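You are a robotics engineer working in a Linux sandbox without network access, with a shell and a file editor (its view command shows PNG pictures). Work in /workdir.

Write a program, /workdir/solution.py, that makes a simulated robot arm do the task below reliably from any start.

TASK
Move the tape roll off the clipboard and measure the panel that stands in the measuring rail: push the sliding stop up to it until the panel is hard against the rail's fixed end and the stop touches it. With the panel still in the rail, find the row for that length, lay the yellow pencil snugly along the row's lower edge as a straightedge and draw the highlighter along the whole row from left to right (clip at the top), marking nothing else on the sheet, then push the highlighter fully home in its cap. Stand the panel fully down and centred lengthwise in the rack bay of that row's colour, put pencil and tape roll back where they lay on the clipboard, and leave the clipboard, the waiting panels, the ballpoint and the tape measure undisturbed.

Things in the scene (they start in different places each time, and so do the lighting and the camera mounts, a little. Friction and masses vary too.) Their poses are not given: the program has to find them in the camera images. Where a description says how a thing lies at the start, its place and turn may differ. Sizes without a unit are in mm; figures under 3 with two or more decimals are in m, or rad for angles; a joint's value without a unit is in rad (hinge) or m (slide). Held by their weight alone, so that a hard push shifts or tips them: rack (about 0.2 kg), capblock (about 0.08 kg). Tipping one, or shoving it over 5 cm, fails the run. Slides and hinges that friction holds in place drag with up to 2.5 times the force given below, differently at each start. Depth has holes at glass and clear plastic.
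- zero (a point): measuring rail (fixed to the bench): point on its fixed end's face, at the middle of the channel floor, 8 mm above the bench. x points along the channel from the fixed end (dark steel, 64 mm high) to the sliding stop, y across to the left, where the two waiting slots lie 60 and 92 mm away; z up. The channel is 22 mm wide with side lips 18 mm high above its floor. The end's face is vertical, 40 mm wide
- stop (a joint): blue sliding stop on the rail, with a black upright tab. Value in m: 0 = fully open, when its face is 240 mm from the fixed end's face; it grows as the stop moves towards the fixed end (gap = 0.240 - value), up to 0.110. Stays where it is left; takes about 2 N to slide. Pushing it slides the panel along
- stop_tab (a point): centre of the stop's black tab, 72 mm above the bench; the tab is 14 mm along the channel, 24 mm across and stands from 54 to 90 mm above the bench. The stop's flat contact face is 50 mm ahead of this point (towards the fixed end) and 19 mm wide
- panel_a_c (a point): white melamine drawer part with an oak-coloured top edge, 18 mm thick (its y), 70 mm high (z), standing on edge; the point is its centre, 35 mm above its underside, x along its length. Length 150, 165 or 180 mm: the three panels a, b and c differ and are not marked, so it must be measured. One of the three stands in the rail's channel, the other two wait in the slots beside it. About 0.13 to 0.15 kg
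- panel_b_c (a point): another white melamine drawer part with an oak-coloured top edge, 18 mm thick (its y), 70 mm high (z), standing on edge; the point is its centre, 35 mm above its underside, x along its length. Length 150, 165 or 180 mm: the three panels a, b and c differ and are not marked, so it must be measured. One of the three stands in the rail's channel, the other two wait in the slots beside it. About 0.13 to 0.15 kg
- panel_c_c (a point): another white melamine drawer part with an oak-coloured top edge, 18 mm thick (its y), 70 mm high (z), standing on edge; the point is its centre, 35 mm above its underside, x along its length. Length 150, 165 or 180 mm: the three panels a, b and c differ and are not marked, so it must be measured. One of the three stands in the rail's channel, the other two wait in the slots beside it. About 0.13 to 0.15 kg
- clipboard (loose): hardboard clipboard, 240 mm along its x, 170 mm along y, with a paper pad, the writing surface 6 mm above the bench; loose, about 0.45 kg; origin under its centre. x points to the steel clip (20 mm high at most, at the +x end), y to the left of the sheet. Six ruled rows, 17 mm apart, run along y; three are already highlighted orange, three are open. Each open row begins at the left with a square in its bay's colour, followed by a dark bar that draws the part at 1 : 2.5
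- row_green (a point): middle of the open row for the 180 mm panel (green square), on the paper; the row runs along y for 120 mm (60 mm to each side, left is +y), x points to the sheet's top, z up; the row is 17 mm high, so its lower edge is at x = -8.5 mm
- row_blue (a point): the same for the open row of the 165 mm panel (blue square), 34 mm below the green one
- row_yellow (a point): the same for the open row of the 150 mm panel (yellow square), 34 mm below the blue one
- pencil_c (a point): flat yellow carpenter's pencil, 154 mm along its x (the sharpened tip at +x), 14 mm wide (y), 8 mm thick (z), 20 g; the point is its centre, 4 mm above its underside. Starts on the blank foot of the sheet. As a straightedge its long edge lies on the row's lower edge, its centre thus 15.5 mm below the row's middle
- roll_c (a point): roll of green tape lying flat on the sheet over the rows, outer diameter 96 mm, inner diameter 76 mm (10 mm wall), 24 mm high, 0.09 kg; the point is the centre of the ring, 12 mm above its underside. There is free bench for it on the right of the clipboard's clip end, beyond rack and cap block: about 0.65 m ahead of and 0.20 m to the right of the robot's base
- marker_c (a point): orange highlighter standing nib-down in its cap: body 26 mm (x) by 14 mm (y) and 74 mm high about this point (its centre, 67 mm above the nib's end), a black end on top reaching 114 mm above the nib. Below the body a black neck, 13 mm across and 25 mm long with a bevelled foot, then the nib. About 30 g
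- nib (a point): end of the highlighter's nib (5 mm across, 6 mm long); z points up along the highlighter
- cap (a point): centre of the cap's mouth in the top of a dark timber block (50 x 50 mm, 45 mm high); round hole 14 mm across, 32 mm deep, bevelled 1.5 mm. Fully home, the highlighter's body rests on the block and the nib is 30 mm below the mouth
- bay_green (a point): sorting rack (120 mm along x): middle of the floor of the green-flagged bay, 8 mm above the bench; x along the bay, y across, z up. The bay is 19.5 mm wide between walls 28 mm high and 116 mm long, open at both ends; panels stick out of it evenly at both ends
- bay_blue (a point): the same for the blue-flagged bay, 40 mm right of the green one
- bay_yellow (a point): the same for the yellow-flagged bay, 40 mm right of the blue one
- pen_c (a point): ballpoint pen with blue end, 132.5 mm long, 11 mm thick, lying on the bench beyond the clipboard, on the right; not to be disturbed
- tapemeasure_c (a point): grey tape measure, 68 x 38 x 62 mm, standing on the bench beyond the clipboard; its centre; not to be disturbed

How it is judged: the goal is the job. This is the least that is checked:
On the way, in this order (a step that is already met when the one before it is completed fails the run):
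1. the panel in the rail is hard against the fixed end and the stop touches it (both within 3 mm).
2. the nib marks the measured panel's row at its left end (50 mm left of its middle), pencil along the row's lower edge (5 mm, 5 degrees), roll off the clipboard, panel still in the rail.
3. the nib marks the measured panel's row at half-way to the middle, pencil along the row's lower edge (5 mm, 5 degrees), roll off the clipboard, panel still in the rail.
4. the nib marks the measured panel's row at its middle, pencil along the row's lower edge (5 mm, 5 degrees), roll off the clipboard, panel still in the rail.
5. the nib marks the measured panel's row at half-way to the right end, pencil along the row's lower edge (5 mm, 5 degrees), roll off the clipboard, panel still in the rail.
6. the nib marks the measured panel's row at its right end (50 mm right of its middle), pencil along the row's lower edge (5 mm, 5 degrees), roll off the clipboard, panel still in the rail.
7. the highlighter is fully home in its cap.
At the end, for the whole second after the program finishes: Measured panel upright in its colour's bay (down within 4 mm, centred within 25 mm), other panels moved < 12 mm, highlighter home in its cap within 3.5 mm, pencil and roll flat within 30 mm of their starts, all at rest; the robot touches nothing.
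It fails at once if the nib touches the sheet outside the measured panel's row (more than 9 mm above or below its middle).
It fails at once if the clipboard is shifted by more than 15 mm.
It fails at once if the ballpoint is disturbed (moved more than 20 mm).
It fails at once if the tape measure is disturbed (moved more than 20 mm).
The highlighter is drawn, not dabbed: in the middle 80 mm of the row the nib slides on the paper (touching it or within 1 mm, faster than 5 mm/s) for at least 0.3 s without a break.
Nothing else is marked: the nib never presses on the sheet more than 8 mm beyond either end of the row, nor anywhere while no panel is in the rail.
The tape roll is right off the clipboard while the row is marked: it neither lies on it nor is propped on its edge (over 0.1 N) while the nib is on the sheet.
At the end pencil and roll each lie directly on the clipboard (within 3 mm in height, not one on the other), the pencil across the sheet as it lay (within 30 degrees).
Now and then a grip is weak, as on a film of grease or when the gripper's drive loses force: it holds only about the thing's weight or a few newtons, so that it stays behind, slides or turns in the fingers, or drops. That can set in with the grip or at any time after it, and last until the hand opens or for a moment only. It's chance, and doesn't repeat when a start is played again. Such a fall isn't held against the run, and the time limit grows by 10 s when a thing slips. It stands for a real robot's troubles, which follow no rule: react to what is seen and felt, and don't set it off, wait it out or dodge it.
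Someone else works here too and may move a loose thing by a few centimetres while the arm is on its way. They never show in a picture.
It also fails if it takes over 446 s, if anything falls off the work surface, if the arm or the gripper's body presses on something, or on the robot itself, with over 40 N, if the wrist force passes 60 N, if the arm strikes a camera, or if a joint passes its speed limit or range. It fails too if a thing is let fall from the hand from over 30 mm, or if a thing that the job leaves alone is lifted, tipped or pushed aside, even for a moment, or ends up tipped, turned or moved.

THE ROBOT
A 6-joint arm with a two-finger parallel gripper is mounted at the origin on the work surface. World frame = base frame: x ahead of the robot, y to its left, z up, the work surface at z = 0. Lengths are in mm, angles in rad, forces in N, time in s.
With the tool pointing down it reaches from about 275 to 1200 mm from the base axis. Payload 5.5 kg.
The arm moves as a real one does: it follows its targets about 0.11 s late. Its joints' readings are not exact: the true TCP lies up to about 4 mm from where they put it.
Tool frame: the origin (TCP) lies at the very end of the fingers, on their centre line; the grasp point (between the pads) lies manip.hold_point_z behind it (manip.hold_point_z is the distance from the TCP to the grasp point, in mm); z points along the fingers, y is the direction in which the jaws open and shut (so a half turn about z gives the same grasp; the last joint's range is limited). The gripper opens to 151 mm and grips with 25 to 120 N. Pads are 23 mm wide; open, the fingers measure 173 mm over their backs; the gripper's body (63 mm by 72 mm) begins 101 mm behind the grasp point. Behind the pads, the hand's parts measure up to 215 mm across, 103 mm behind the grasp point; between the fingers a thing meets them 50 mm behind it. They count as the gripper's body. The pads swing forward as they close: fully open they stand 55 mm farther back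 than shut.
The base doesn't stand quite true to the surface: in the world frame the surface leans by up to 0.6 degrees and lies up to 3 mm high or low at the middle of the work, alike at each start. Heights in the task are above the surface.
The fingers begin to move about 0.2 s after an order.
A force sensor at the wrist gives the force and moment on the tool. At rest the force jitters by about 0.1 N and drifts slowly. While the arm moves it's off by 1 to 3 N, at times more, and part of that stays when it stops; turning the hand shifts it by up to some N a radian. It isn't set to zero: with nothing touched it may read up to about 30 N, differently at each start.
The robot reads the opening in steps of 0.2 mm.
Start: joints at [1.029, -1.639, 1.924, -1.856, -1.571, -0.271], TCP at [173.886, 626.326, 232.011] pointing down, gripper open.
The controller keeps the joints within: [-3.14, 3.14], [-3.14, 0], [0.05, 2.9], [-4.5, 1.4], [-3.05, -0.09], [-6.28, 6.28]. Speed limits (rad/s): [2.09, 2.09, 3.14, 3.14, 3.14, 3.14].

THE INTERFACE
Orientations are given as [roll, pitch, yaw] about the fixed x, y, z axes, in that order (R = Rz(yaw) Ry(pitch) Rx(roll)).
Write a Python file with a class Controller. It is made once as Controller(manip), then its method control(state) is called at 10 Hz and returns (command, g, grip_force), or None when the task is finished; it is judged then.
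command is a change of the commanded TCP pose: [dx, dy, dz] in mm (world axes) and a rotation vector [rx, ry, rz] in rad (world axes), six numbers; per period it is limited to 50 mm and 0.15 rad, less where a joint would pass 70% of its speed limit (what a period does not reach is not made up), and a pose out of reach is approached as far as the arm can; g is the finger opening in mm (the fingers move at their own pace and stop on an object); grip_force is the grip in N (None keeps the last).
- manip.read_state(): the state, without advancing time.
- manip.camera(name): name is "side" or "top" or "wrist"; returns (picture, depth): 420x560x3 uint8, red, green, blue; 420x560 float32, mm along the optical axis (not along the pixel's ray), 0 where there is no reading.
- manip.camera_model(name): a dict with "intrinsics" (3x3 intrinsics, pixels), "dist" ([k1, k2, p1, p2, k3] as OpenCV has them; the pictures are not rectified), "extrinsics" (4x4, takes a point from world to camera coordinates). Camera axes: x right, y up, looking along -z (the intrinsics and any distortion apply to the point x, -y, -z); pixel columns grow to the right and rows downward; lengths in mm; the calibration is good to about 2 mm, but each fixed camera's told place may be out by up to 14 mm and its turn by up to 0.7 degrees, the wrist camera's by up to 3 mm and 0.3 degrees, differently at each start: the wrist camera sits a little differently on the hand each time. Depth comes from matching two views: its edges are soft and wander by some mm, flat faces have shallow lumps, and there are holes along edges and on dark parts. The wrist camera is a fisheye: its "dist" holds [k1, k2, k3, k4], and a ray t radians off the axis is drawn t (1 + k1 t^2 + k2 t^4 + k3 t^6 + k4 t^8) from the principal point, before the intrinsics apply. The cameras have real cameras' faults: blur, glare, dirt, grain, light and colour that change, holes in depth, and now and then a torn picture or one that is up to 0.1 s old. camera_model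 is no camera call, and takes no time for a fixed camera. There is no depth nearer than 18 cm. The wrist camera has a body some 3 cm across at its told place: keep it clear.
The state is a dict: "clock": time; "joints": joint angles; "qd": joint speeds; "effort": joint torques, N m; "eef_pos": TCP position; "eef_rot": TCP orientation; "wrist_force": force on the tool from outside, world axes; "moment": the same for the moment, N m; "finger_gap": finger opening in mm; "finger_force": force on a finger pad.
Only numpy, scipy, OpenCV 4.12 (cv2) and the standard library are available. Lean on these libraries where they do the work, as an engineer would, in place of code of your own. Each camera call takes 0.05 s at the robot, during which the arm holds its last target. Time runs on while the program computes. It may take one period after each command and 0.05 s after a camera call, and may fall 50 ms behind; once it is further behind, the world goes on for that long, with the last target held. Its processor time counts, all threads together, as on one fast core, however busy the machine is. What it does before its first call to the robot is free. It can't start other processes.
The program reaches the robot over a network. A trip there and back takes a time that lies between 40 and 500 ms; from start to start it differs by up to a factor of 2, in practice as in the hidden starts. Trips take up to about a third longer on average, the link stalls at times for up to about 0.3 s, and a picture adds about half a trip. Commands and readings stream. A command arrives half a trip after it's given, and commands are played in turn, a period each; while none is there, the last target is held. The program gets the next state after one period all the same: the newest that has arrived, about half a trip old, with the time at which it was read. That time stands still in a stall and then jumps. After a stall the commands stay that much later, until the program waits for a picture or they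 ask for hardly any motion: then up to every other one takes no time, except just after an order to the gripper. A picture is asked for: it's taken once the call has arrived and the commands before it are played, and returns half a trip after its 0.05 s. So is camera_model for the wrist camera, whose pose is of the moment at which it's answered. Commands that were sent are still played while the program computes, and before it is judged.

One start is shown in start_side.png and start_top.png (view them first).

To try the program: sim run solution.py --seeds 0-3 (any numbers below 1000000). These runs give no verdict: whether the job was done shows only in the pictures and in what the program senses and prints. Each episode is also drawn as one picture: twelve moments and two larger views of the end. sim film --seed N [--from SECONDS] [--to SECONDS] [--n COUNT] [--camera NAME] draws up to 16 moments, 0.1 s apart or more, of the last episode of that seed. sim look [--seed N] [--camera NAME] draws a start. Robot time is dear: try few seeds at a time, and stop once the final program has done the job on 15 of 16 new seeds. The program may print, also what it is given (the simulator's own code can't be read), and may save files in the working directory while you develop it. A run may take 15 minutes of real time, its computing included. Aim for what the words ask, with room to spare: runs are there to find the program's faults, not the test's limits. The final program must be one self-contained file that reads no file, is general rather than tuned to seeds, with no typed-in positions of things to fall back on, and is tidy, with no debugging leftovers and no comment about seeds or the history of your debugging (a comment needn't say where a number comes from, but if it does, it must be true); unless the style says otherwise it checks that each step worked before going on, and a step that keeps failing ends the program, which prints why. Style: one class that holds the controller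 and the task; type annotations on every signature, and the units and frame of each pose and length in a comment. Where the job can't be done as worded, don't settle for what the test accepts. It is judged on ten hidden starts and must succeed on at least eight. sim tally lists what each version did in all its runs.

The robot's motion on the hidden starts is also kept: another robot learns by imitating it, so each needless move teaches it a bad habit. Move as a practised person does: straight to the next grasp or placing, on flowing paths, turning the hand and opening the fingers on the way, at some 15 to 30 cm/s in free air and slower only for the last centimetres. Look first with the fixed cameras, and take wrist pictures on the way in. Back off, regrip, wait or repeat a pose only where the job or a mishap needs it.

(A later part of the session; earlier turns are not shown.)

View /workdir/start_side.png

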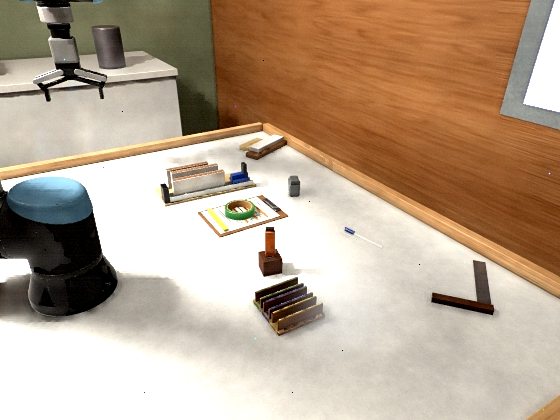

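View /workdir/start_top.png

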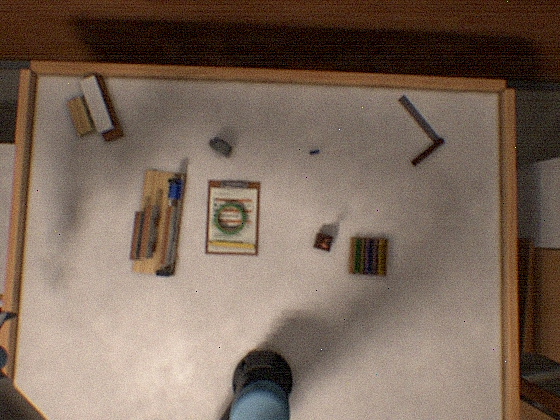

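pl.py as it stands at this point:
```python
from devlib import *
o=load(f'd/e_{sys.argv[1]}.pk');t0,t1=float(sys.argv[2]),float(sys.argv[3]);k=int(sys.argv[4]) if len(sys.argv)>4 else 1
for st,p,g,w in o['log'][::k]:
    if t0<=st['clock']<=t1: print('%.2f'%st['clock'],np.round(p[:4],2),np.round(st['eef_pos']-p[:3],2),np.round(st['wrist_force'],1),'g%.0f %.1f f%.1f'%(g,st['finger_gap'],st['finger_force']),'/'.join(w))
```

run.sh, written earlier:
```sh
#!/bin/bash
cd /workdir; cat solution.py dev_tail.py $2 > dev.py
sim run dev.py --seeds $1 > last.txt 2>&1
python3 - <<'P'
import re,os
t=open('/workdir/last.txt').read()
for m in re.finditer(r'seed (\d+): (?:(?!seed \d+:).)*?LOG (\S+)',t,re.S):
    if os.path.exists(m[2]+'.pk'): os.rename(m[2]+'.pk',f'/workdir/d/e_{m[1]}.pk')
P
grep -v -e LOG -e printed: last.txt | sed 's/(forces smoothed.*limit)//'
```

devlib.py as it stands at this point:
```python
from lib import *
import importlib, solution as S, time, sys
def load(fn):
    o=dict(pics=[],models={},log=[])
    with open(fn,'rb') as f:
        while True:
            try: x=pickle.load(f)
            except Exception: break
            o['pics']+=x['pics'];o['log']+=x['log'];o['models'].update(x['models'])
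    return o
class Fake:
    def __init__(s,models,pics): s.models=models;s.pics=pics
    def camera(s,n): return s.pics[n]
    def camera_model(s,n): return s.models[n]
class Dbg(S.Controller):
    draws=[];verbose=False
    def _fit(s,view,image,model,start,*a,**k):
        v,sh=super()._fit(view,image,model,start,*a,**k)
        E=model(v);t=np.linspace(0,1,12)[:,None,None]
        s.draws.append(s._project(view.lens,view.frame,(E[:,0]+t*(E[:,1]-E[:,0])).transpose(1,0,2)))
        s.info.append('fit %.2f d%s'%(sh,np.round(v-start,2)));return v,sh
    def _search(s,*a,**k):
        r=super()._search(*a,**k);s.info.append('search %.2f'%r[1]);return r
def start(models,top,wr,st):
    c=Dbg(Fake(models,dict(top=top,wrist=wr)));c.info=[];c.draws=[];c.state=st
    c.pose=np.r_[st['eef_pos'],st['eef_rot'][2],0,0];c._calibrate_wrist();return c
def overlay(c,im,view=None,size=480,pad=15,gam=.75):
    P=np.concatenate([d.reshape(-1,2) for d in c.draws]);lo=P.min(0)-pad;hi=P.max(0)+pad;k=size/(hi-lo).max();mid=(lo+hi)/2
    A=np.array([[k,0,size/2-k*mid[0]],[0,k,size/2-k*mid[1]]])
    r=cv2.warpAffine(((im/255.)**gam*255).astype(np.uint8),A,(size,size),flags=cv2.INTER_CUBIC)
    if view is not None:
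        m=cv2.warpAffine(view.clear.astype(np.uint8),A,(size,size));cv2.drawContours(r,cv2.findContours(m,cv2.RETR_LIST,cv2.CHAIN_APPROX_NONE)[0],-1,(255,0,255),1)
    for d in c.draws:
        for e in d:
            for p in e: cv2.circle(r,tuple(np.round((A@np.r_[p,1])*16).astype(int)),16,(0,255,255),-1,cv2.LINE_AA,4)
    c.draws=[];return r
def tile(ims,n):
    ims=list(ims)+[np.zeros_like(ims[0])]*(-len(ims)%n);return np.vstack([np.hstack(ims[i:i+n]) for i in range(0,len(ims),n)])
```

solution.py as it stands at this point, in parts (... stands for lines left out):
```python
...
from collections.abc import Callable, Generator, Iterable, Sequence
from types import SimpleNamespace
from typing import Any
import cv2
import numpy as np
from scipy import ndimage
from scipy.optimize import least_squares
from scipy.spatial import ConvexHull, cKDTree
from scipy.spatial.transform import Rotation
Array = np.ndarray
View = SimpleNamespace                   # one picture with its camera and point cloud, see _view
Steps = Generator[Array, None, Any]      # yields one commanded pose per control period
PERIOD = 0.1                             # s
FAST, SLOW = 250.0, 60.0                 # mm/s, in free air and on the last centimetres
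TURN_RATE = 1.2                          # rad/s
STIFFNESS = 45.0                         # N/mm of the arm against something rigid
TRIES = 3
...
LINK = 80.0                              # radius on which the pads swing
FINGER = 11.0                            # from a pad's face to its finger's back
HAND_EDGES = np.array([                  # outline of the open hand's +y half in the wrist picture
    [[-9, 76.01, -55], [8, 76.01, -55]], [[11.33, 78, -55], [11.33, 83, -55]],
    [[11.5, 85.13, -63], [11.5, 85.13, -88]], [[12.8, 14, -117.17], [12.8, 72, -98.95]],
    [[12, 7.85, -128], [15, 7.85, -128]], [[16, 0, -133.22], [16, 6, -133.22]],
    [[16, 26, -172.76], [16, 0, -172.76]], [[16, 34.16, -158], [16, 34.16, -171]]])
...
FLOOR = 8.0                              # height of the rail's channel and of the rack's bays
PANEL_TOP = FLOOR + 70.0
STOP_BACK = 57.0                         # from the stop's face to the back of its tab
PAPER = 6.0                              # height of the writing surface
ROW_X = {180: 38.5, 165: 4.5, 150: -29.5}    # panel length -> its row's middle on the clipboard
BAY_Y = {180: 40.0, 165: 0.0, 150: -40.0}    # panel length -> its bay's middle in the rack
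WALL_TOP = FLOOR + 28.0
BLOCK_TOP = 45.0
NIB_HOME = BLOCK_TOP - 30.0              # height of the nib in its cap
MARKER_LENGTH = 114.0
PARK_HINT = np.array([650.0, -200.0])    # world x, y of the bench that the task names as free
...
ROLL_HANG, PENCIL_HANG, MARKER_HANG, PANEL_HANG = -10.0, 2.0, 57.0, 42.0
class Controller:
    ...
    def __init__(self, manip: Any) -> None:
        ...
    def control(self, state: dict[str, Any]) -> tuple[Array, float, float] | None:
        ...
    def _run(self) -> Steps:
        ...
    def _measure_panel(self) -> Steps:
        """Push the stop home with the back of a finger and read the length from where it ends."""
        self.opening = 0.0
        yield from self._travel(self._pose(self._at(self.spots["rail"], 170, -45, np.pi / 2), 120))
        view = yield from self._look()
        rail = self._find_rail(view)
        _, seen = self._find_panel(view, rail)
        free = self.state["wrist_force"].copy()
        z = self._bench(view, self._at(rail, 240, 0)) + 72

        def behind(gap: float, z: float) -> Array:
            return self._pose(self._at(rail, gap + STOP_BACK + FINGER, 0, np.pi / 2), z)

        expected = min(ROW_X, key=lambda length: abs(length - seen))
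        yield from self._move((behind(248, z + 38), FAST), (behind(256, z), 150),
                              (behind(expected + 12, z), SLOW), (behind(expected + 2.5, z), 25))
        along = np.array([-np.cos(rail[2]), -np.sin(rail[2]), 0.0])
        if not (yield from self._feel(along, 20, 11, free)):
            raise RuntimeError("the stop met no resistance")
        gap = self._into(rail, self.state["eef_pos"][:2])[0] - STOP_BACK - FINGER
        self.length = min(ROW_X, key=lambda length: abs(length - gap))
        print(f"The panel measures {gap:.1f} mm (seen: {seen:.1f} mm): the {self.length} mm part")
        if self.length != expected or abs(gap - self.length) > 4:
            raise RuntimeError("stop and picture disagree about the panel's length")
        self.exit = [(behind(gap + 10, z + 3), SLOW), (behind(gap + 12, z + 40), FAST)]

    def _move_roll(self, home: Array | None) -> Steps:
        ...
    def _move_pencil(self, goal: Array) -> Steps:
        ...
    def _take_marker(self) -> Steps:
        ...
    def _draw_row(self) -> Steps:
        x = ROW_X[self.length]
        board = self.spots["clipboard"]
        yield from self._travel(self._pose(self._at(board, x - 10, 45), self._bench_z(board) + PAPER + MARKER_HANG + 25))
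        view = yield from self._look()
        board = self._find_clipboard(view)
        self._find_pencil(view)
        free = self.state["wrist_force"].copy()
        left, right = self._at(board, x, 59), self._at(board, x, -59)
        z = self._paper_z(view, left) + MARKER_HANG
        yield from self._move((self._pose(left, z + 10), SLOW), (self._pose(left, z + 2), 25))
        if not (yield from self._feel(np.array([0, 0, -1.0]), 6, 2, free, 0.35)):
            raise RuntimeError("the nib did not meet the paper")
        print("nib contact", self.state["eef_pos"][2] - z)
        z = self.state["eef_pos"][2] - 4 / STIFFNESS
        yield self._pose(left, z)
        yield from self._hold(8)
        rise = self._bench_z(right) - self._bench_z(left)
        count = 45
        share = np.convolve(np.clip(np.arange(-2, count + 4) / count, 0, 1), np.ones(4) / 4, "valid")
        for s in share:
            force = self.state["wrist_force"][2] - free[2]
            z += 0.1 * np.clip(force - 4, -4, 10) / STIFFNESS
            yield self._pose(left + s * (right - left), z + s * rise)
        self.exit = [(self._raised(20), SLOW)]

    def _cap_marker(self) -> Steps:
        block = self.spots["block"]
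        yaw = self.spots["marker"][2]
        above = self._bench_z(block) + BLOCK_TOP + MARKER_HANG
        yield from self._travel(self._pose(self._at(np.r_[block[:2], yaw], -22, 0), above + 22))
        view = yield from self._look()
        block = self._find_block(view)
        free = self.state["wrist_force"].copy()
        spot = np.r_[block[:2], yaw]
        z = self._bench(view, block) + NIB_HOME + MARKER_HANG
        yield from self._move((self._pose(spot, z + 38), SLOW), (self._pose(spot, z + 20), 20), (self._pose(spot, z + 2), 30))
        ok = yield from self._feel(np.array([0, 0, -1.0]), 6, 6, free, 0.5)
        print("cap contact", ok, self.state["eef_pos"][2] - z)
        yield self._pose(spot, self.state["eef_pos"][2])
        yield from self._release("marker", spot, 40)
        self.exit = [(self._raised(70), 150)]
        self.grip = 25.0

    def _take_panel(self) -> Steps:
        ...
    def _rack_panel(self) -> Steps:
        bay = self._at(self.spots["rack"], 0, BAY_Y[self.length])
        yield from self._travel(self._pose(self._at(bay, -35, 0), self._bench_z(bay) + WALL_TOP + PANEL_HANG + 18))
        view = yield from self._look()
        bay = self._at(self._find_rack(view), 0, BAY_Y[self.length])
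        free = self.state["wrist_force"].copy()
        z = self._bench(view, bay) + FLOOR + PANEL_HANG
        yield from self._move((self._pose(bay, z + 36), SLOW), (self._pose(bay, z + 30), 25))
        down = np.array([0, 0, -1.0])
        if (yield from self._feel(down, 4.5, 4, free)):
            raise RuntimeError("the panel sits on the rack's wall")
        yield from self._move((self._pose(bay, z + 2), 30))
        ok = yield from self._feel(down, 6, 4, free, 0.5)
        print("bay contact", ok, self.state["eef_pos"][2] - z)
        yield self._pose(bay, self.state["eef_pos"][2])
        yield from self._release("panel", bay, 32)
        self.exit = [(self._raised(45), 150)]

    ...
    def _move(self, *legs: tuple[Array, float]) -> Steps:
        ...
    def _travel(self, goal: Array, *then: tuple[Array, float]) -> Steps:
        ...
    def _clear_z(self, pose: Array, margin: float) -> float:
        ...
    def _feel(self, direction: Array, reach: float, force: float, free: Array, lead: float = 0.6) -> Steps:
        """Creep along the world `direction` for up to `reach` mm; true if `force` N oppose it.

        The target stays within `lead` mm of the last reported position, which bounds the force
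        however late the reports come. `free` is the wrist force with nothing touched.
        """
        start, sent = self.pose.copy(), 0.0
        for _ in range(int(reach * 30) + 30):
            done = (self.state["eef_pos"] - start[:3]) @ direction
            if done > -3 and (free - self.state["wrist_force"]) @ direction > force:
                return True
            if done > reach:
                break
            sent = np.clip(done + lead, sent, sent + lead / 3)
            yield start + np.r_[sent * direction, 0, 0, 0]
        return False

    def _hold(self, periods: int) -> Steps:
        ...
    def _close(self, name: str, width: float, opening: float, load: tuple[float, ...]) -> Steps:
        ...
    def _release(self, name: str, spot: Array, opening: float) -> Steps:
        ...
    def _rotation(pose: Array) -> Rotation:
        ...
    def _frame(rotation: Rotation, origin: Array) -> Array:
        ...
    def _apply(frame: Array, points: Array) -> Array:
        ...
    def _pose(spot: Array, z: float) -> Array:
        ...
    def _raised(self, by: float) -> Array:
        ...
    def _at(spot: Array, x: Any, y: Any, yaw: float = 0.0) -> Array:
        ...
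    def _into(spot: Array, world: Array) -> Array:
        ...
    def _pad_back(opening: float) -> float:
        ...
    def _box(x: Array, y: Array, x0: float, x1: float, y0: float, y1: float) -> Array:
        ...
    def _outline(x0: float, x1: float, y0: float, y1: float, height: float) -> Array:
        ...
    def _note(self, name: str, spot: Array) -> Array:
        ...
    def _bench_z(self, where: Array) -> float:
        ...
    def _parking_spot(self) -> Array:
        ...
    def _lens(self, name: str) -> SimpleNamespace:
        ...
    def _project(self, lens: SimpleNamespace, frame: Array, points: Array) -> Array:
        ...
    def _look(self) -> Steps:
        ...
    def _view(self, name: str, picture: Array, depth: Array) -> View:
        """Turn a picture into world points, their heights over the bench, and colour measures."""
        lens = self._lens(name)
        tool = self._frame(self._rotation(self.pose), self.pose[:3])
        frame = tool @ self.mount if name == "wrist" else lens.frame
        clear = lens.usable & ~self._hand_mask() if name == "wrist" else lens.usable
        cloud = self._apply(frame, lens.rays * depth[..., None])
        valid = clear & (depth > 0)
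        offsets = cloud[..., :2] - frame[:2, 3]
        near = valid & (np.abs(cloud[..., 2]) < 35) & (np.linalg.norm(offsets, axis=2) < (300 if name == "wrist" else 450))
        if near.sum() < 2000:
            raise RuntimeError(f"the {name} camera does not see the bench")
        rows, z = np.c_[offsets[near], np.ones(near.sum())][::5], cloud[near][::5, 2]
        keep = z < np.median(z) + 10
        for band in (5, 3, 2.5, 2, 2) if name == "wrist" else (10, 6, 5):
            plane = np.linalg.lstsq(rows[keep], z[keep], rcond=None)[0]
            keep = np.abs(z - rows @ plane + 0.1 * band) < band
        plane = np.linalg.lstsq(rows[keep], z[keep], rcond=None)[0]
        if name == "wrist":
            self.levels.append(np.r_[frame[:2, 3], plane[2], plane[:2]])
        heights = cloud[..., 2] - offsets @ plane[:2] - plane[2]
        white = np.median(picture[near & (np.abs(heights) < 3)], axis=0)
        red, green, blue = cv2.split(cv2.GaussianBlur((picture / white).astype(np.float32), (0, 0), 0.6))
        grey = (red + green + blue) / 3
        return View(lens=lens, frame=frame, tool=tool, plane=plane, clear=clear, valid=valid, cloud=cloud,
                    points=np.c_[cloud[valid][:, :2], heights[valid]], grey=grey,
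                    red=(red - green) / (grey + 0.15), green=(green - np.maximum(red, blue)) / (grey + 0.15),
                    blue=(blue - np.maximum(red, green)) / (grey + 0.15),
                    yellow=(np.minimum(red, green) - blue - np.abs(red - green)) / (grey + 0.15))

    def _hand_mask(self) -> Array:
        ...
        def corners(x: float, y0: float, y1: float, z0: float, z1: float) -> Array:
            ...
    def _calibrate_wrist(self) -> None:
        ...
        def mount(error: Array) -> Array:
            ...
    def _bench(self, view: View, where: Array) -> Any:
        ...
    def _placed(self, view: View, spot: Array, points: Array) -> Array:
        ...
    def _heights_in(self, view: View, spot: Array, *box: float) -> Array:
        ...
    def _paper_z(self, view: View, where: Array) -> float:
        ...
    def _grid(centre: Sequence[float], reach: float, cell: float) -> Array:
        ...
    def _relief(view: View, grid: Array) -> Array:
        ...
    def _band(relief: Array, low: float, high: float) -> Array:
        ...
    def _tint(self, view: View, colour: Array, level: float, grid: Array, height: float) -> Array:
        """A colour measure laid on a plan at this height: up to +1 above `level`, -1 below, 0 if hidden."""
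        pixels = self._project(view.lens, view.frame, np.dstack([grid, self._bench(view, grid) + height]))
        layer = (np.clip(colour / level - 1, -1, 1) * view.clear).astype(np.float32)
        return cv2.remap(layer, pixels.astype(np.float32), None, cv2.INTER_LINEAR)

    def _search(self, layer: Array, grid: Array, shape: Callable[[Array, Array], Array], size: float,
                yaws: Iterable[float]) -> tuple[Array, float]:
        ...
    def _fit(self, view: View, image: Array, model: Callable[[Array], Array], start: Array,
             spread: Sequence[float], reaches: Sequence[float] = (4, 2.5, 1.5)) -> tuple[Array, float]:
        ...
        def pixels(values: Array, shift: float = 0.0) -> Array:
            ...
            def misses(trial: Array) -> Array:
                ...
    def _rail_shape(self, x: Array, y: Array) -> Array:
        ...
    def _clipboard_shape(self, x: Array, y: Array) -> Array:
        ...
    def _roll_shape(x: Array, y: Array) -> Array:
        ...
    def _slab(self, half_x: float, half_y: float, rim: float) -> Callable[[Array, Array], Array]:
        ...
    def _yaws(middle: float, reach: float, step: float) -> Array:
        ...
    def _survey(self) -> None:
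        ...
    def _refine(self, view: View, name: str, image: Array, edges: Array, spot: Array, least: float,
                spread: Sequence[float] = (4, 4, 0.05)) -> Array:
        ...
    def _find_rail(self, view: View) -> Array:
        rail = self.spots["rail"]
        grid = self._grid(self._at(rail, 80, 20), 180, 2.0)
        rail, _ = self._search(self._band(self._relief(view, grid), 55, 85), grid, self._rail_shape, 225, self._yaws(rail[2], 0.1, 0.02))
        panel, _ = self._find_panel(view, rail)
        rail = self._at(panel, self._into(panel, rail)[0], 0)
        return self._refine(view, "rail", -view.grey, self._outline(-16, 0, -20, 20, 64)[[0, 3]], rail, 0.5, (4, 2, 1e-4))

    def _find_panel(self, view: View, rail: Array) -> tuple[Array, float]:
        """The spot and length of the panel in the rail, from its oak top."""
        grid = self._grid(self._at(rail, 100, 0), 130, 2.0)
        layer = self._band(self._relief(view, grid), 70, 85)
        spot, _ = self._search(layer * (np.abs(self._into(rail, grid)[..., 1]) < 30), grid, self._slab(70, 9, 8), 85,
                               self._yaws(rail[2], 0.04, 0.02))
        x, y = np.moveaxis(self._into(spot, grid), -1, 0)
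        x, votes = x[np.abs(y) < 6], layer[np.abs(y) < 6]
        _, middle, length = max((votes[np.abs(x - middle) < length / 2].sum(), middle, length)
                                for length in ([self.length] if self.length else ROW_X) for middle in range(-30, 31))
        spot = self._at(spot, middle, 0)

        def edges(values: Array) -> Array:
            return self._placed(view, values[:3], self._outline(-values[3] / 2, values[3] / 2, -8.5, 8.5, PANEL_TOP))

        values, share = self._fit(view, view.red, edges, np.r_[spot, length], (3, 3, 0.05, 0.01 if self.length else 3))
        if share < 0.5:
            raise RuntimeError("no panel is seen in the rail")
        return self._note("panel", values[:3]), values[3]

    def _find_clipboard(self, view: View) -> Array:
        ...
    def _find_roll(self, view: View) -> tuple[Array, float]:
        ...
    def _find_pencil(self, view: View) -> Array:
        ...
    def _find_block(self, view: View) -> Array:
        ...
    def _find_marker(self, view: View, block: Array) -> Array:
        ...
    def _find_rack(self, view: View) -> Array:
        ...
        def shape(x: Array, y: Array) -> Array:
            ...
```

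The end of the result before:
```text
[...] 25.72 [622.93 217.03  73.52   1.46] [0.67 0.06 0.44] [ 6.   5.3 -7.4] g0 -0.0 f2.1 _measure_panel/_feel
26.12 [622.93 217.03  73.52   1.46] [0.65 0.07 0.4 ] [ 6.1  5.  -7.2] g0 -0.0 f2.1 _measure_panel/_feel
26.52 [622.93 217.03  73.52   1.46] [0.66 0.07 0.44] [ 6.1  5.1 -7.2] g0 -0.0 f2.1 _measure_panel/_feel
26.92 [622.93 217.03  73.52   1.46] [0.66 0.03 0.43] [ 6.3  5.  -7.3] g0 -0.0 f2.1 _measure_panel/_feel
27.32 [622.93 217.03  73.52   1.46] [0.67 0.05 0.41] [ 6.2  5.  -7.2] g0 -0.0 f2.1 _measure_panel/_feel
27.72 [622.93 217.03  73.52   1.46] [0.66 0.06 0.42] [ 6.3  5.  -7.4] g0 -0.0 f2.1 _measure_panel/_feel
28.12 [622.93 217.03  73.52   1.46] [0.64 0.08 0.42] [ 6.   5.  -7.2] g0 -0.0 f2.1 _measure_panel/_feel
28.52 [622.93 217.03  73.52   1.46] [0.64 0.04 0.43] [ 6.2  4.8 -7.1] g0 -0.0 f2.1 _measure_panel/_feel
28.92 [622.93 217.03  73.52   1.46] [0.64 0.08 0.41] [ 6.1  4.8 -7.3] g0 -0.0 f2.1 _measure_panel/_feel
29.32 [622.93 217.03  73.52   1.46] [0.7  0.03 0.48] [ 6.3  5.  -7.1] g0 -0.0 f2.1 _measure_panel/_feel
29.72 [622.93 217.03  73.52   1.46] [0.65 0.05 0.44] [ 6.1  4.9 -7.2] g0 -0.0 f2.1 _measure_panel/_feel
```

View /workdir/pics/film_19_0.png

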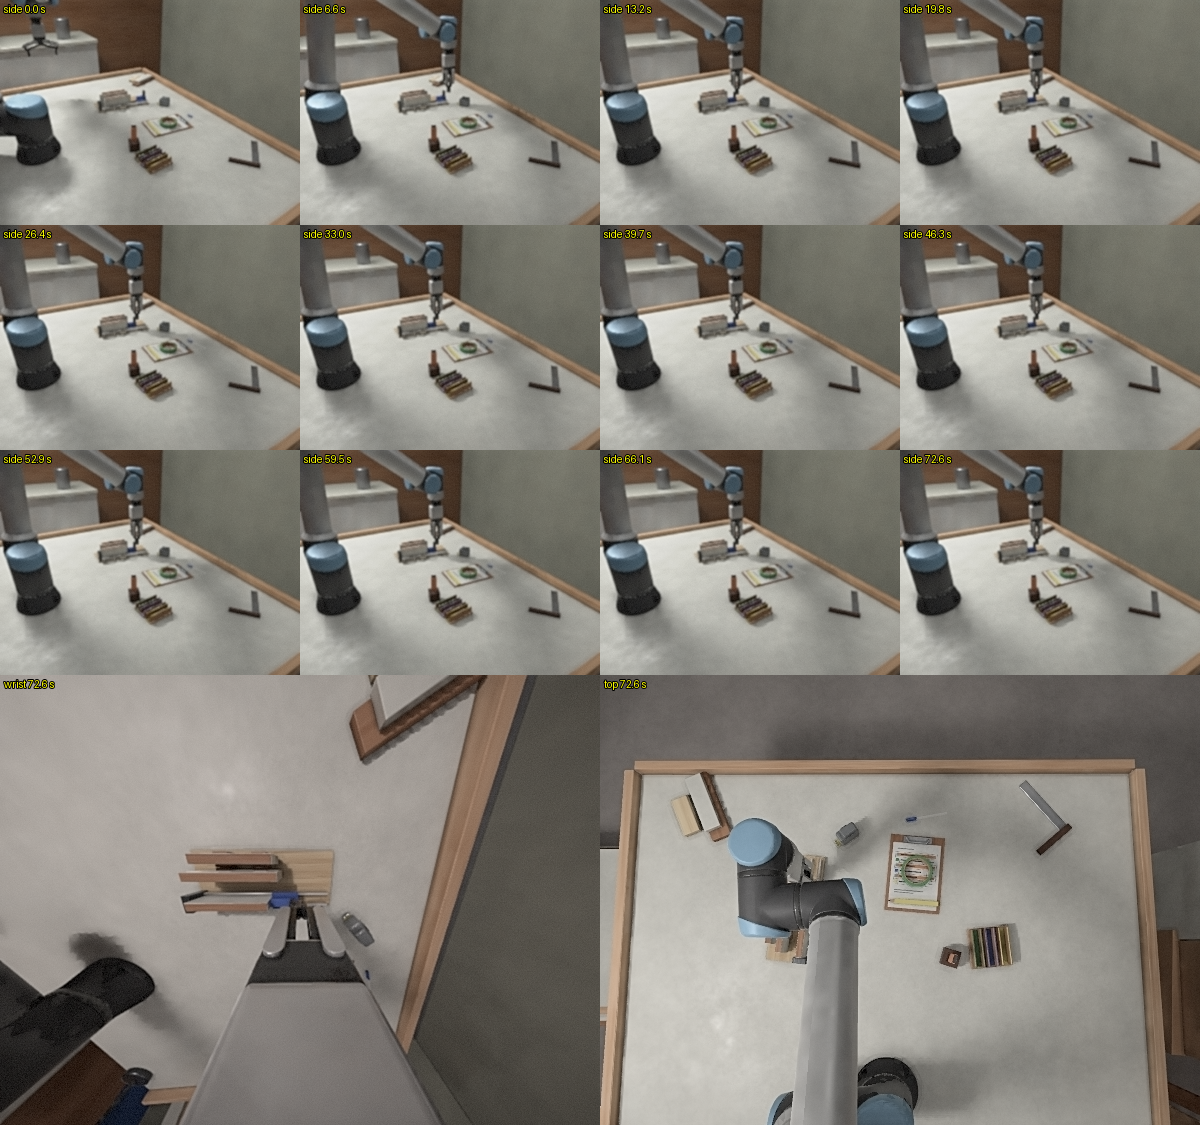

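```bash
cd /workdir; sed -i 's/(behind(expected + 2.5, z), 25))/(behind(expected + 1, z), 25))/; s/self._feel(along, 20, 11, free)/self._feel(along, 20, 9, free, 3.0)/; s/range(int(reach \* 30) + 30)/range(int(15 * reach \/ lead) + 30)/' solution.py; time ./run.sh 0-0
```

```text
seed 0: ran (6.81 s, 0.88 s of it while the program computed)
  peaks : {'wrist_N': 1.63, 'joint_speed': 0.22}
    Stopped: the rail is not where it seemed to be
seed 0 drawn, picture: /workdir/pics/film_20_0.png
1 run

real	0m10.696s
user	0m0.056s
sys	0m0.010s
```

```bash
cd /workdir; cat >> devlib.py <<'E'
def replay(seed):
    o=load(f'd/e_{seed}.pk');P=o['pics'];top=[p for p in P if p['name']=='top'][0];w=[p for p in P if '_calibrate_wrist' in p['where']][-1]
    c=start(o['models'],(top['im'],top['d']),(w['im'],w['d']),w['state']);c._survey();return o,c
def enter(c,p):
    c.pose=p['pose'];c.opening=p['opening'];c.load=p['load'];c.state=p['state'];c.spots=dict(p['spots']);c.length=p['length'];c.levels=list(p['levels']);c.draws=[];c.info=[]
    return c._view('wrist',p['im'],p['d'])
def attempt(f,*a):
    try: return f(*a)
    except RuntimeError as e: return e
E
cat > t2.py <<'E'
from devlib import *
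o,c=replay(0);p=o['pics'][-1];v=enter(c,p);print(attempt(c._find_rail,v),c.info)
save('v.png',np.hstack([overlay(c,p['im'],v,840),cv2.resize(p['im'],None,fx=2,fy=2)]))
E
python3 t2.py
```

View /workdir/v.png

```text
the rail is not where it seemed to be ['search 0.74', 'search 0.75', 'fit 0.91 d[-1.97  0.11  0.    1.23]', 'fit 0.47 d[-1.06 -0.67  0.  ]']
```

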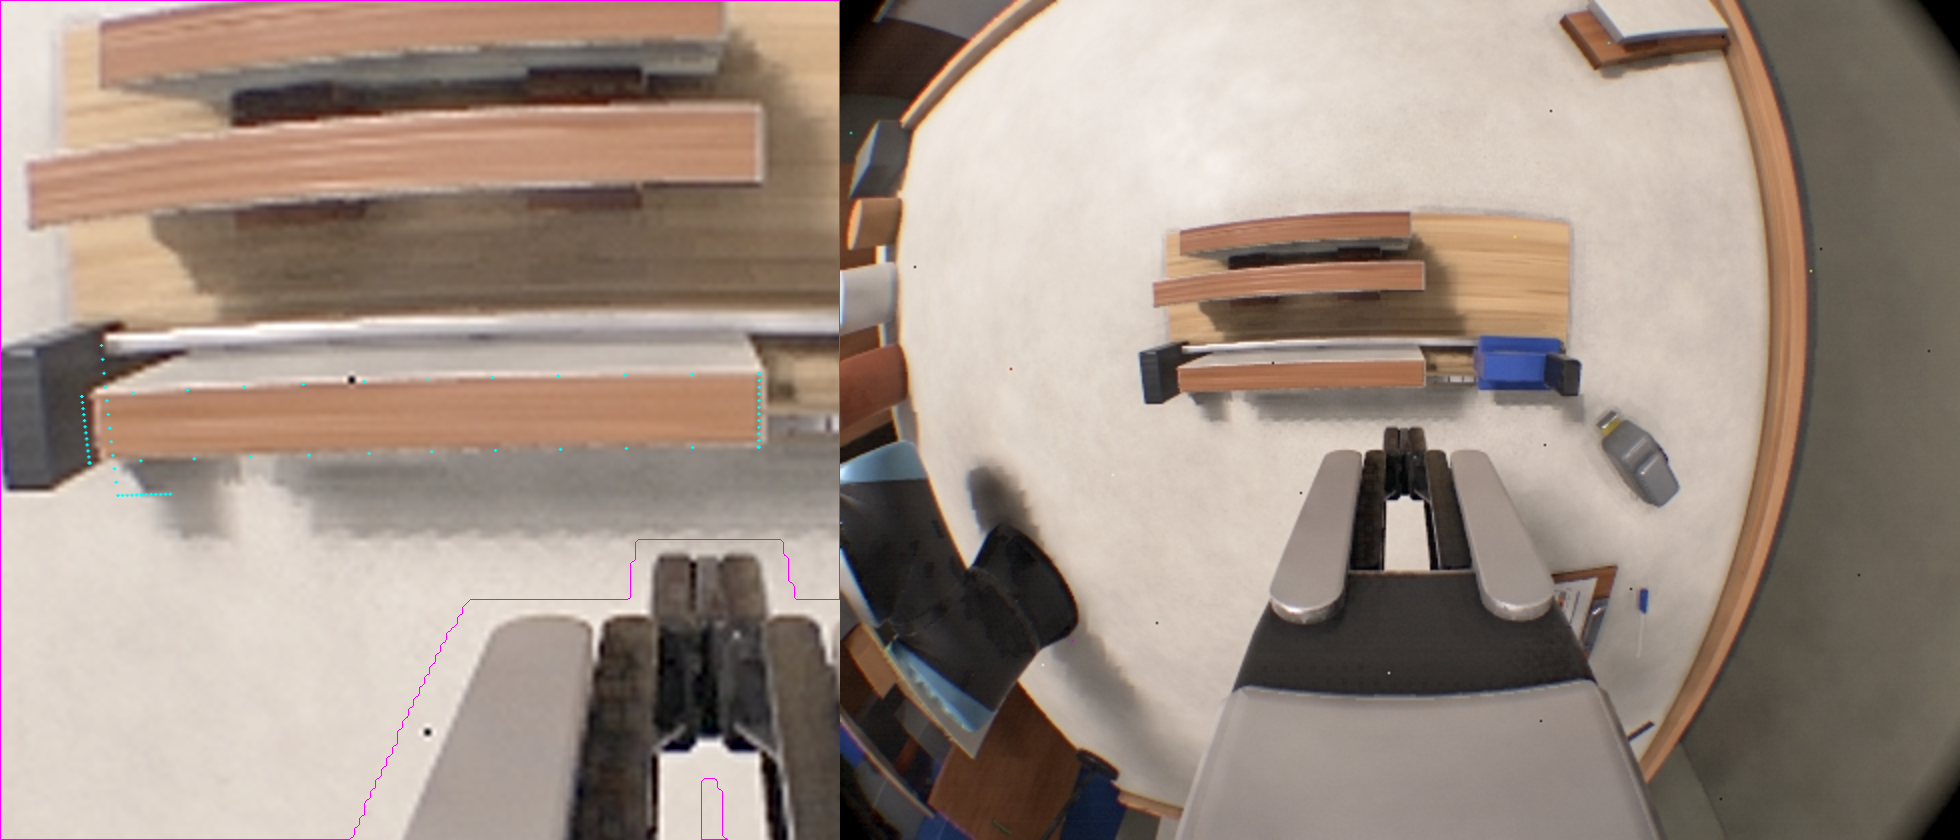

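```bash
cd /workdir; python3 - <<'E'
s=open('solution.py').read()
s=s.replace('''red=(red - green) / (grey + 0.15), green=(green - np.maximum(red, blue)) / (grey + 0.15),
                    blue=(blue - np.maximum(red, green)) / (grey + 0.15),
                    yellow=(np.minimum(red, green) - blue - np.abs(red - green)) / (grey + 0.15))''','''red=red - green, green=green - np.maximum(red, blue), blue=blue - np.maximum(red, green),
                    yellow=np.minimum(red, green) - blue - np.abs(red - green))''')
s=s.replace("np.clip(colour / level - 1, -1, 1)","np.clip(colour / (view.grey + 0.15) / level - 1, -1, 1)")
s=s.replace('''        rail = self._at(panel, self._into(panel, rail)[0], 0)
        return self._refine(view, "rail", -view.grey, self._outline(-16, 0, -20, 20, 64)[[0, 3]], rail, 0.5, (4, 2, 1e-4))''','''        grid = self._grid(self._at(panel, -100, 0), 80, 1.0)
        layer = self._band(self._relief(view, grid), 56, 70) + self._tint(view, 1 - view.grey, 0.8, grid, 64)

        def fixed_end(x: Array, y: Array) -> Array:
            return 2 * self._box(x, y, -16, 0, -20, 20) - self._box(x, y, -28, 0, -30, 20)

        rail, _ = self._search(layer * (np.abs(self._into(panel, grid)[..., 1]) < 32), grid, fixed_end, 42, [panel[2]])
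        return self._refine(view, "rail", -view.grey, self._outline(-16, 0, -20, 20, 64)[[0, 3]], rail, 0.5, (3, 3, 1e-4))''')
open('solution.py','w').write(s)
E
python3 t2.py;  time ./run.sh 0-0
```

```text
[390.997 243.876  -0.116] ['search 0.74', 'search 0.75', 'fit 0.99 d[-1.35  0.42  0.    0.27]', 'search 1.28', 'fit 1.00 d[ 0.09  1.26 -0.  ]']
seed 0: ran (13.13 s, 0.77 s of it while the program computed)
  peaks : {'wrist_N': 25.54, 'joint_speed': 0.22}
    The panel measures 165.8 mm (seen: 177.3 mm): the 165 mm part
    Stopped: stop and picture disagree about the panel's length
seed 0 drawn, picture: /workdir/pics/film_21_0.png
1 run

real	0m18.685s
user	0m0.055s
sys	0m0.020s
```

```bash
cd /workdir; cat > t2.py <<'E'
from devlib import *
o,c=replay(0);p=o['pics'][-1];v=enter(c,p);print(attempt(c._find_rail,v),c.info);print(attempt(c._find_panel,v,c.spots['rail']),c.info)
g=c._grid(c._at(c.spots['rail'],100,0),140,2.)
save('v.png',np.hstack([overlay(c,p['im'],v,700),cv2.resize(hcol(c._relief(v,g)),(700,700),interpolation=0)]))
E
python3 t2.py; python3 pl.py 0 7 20
```

View /workdir/v.png

```text
[391.064 243.888  -0.116] ['search 0.73', 'search 0.75', 'fit 0.99 d[-0.97  0.17  0.    0.26]', 'search 1.27', 'fit 1.00 d[ 0.17  1.29 -0.  ]']
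(array([489.245, 231.77 ,  -0.117]), np.float64(177.34253587040422)) ['search 0.73', 'search 0.75', 'fit 0.99 d[-0.97  0.17  0.    0.26]', 'search 1.27', 'fit 1.00 d[ 0.17  1.29 -0.  ]', 'search 0.74', 'fit 0.93 d[-0.29  1.01 -0.   -2.66]']
7.06 [658.56 212.76  73.56   1.45] [28.88 -3.37  0.07] [ 4.8  4.1 -8. ] g0 -0.0 f1.3 _measure_panel/_move
7.16 [653.15 213.39  73.56   1.45] [28.45 -3.25  0.16] [ 4.3  5.1 -7.3] g0 -0.0 f1.1 _measure_panel/_move
7.26 [648.87 213.88  73.56   1.45] [26.84 -3.06  0.18] [ 3.9  4.8 -8. ] g0 -0.0 f1.1 _measure_panel/_move
7.36 [645.75 214.25  73.56   1.45] [24.   -2.71  0.17] [ 4.3  4.6 -7.2] g0 -0.0 f1.1 _measure_panel/_move
7.46 [643.24 214.54  73.56   1.45] [20.66 -2.34  0.28] [ 4.   5.3 -6.9] g0 -0.0 f1.1 _measure_panel/_move
7.56 [640.98 214.8   73.56   1.45] [17.13 -1.93  0.27] [ 4.3  5.1 -6.7] g0 -0.0 f1.1 _measure_panel/_move
7.66 [639.37 214.99  73.56   1.45] [13.63 -1.45  0.29] [ 3.9  4.9 -6.3] g0 -0.0 f1.1 _measure_panel/_move
7.76 [638.58 215.08  73.56   1.45] [10.34 -1.09  0.31] [ 3.9  5.1 -6.2] g0 -0.0 f1.0 _measure_panel/_move
7.86 [638.39 215.1   73.56   1.45] [ 7.49 -0.75  0.35] [ 5.2  4.8 -6.5] g0 -0.0 f1.5 _measure_panel/_move
7.96 [638.39 215.1   73.56   1.45] [ 4.99 -0.48  0.36] [ 4.5  4.9 -6.6] g0 -0.0 f1.4 _measure_panel/_feel
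8.06 [638.32 215.11  73.56   1.45] [ 3.   -0.21  0.36] [ 4.8  5.1 -6.7] g0 -0.0 f1.4 _measure_panel/_feel
8.16 [637.32 215.23  73.56   1.45] [ 2.55 -0.16  0.38] [ 4.5  4.9 -6.4] g0 -0.0 f1.4 _measure_panel/_feel
8.26 [636.33 215.34  73.56   1.45] [ 2.84 -0.19  0.36] [ 4.9  4.9 -6.1] g0 -0.0 f1.4 _measure_panel/_feel
8.36 [635.93 215.39  73.56   1.45] [ 2.99 -0.22  0.35] [ 4.5  4.6 -6.2] g0 -0.0 f1.4 _measure_panel/_feel
8.46 [635.86 215.4   73.56   1.45] [ 2.99 -0.23  0.34] [ 4.7  5.  -6.1] g0 -0.0 f1.4 _measure_panel/_feel
8.56 [635.56 215.43  73.56   1.45] [ 2.99 -0.25  0.4 ] [ 4.9  5.  -6. ] g0 -0.0 f1.4 _measure_panel/_feel
8.66 [634.67 215.54  73.56   1.45] [ 3.   -0.21  0.37] [ 4.6  4.6 -6.5] g0 -0.0 f1.4 _measure_panel/_feel
8.76 [633.87 215.63  73.56   1.45] [ 3.   -0.19  0.4 ] [ 4.9  5.2 -6.1] g0 -0.0 f1.4 _measure_panel/_feel
8.86 [633.52 215.67  73.56   1.45] [ 2.99 -0.22  0.39] [ 4.6  5.  -6.4] g0 -0.0 f1.4 _measure_panel/_feel
8.96 [633.29 215.7   73.56   1.45] [ 3.   -0.17  0.37] [ 4.9  4.9 -6.1] g0 -0.0 f1.4 _measure_panel/_feel
9.06 [632.88 215.74  73.56   1.45] [ 3.   -0.22  0.44] [ 4.5  5.  -6.1] g0 -0.0 f1.4 _measure_panel/_feel
9.16 [632.08 215.84  73.56   1.45] [ 3.  -0.2  0.4] [ 4.9  5.1 -6. ] g0 -0.0 f1.4 _measure_panel/_feel
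9.26 [631.43 215.91  73.56   1.45] [ 2.99 -0.22  0.4 ] [ 4.5  4.9 -5.8] g0 -0.0 f1.4 _measure_panel/_feel
9.36 [631.04 215.96  73.56   1.45] [ 3.   -0.19  0.41] [ 4.7  5.2 -5.9] g0 -0.0 f1.4 _measure_panel/_feel
9.46 [630.72 216.    73.56   1.45] [ 3.   -0.19  0.4 ] [ 4.7  5.  -5.9] g0 -0.0 f1.4 _measure_panel/_feel
9.56 [630.26 216.05  73.56   1.45] [ 3.   -0.2   0.44] [ 5.   5.2 -5.9] g0 -0.0 f1.4 _measure_panel/_feel
9.66 [629.54 216.13  73.56   1.45] [ 3.   -0.2   0.41] [ 4.8  4.6 -5.8] g0 -0.0 f1.4 _measure_panel/_feel
9.76 [628.93 216.2   73.56   1.45] [ 3.   -0.21  0.39] [ 4.6  4.5 -6.1] g0 -0.0 f1.3 _measure_panel/_feel
9.86 [628.52 216.25  73.56   1.45] [ 3.   -0.18  0.39] [ 4.3  4.7 -6.1] g0 -0.0 f1.3 _measure_panel/_feel
9.96 [628.17 216.29  73.56   1.45] [ 3.   -0.21  0.42] [ 4.7  4.6 -5.9] g0 -0.0 f1.4 _measure_panel/_feel
10.06 [627.63 216.36  73.56   1.45] [ 2.99 -0.22  0.39] [ 5.   5.2 -5.8] g0 -0.0 f1.4 _measure_panel/_feel
10.16 [626.97 216.43  73.56   1.45] [ 2.99 -0.22  0.39] [ 4.8  5.2 -5.9] g0 -0.0 f1.4 _measure_panel/_feel
10.26 [626.4  216.5   73.56   1.45] [ 2.99 -0.23  0.37] [ 4.5  4.9 -6. ] g0 -0.0 f1.4 _measure_panel/_feel
10.36 [626.03 216.54  73.56   1.45] [ 2.99 -0.22  0.41] [ 4.8  4.6 -5.8] g0 -0.0 f1.4 _measure_panel/_feel
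10.46 [625.62 216.59  73.56   1.45] [ 3.   -0.2   0.43] [ 4.8  5.  -5.8] g0 -0.0 f1.4 _measure_panel/_feel
10.56 [625.06 216.66  73.56   1.45] [ 3.   -0.21  0.41] [ 4.6  5.1 -5.7] g0 -0.0 f1.4 _measure_panel/_feel
10.66 [624.43 216.73  73.56   1.45] [ 3.  -0.2  0.4] [ 5.1  4.6 -5.7] g0 -0.0 f1.4 _measure_panel/_feel
10.76 [623.9  216.79  73.56   1.45] [ 2.99 -0.23  0.41] [ 4.4  4.6 -5.8] g0 -0.0 f1.3 _measure_panel/_feel
10.86 [623.5  216.84  73.56   1.45] [ 2.99 -0.26  0.38] [ 4.6  4.8 -5.8] g0 -0.0 f1.3 _measure_panel/_feel
10.96 [623.01 216.89  73.56   1.45] [ 3.   -0.21  0.39] [ 4.8  4.9 -6.2] g0 -0.0 f1.4 _measure_panel/_feel
11.06 [622.5  216.95  73.56   1.45] [ 2.99 -0.22  0.39] [ 4.9  4.7 -6. ] g0 -0.0 f1.4 _measure_panel/_feel
11.16 [621.89 217.02  73.56   1.45] [ 2.99 -0.23  0.4 ] [ 4.3  5.  -6.1] g0 -0.0 f1.4 _measure_panel/_feel
11.26 [621.41 217.08  73.56   1.45] [ 2.99 -0.23  0.4 ] [ 4.4  4.6 -6. ] g0 -0.0 f1.4 _measure_panel/_feel
11.36 [620.98 217.13  73.56   1.45] [ 2.99 -0.22  0.44] [ 4.3  4.9 -6.1] g0 -0.0 f1.4 _measure_panel/_feel
11.46 [620.51 217.19  73.56   1.45] [ 2.99 -0.24  0.4 ] [ 7.1  4.7 -7.9] g0 -0.0 f2.5 _measure_panel/_feel
11.56 [620.51 217.19  73.56   1.45] [ 2.84 -0.2   0.54] [ 12.3   4.7 -12.5] g0 -0.0 f5.2
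```

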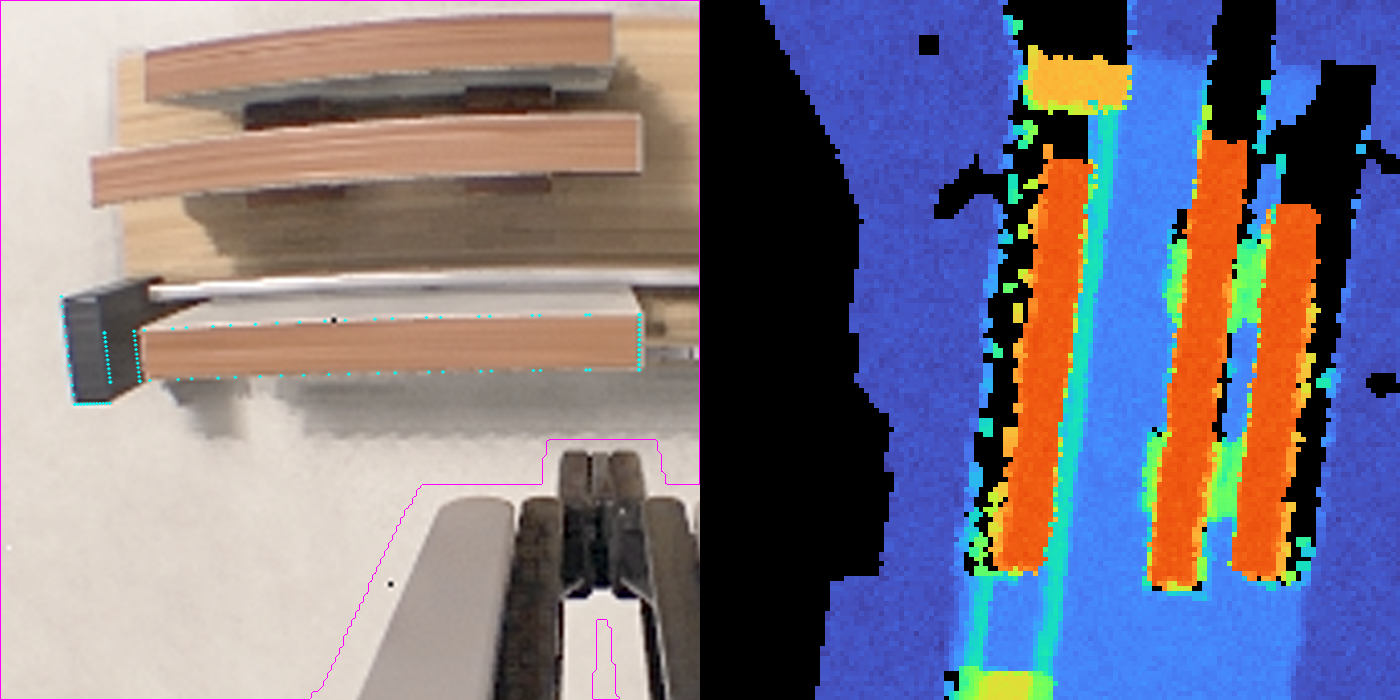

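```bash
cd /workdir; python3 - <<'E'
s=open('solution.py').read()
s=s.replace('''        x, votes = x[np.abs(y) < 6], layer[np.abs(y) < 6]''','''        votes = layer + 0.7 * self._tint(view, view.red, 0.15, grid, PANEL_TOP) - 0.3
        x, votes = x[np.abs(y) < 6], votes[np.abs(y) < 6]''')
s=s.replace('''@ direction > force:
                return True''','''@ direction > force:
                yield start + np.r_[done * direction, 0, 0, 0]
                return True''')
s=s.replace('''        gap = self._into(rail, self.state["eef_pos"][:2])[0]''','''        gap = self._into(rail, self.pose[:2])[0]''')
s=s.replace('''        yield self._pose(spot, self.state["eef_pos"][2])\n''','').replace('''        yield self._pose(bay, self.state["eef_pos"][2])\n''','')
s=s.replace('''z = self.state["eef_pos"][2] - 4 / STIFFNESS''','z = self.pose[2] - 4 / STIFFNESS')
open('solution.py','w').write(s)
E
python3 t2.py;  time ./run.sh 0-0
```

```text
[391.064 243.888  -0.116] ['search 0.73', 'search 0.75', 'fit 0.99 d[-0.97  0.17  0.    0.26]', 'search 1.27', 'fit 1.00 d[ 0.17  1.29 -0.  ]']
(array([495.242, 231.029,  -0.116]), np.float64(165.25044610136163)) ['search 0.73', 'search 0.75', 'fit 0.99 d[-0.97  0.17  0.    0.26]', 'search 1.27', 'fit 1.00 d[ 0.17  1.29 -0.  ]', 'search 0.74', 'fit 0.99 d[-0.25  0.97 -0.    0.25]']
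seed 0: ran (61.51 s, 1.26 s of it while the program computed)
  peaks : {'wrist_N': 48.99, 'joint_speed': 0.3}
    The panel measures 165.8 mm (seen: 165.3 mm): the 165 mm part
    nib contact -0.04420050073586168
    cap contact True 0.24479451686546838
    Stopped: the panel sits on the rack's wall
seed 0 drawn, picture: /workdir/pics/film_22_0.png
1 run

real	1m18.310s
user	0m0.059s
sys	0m0.020s
```

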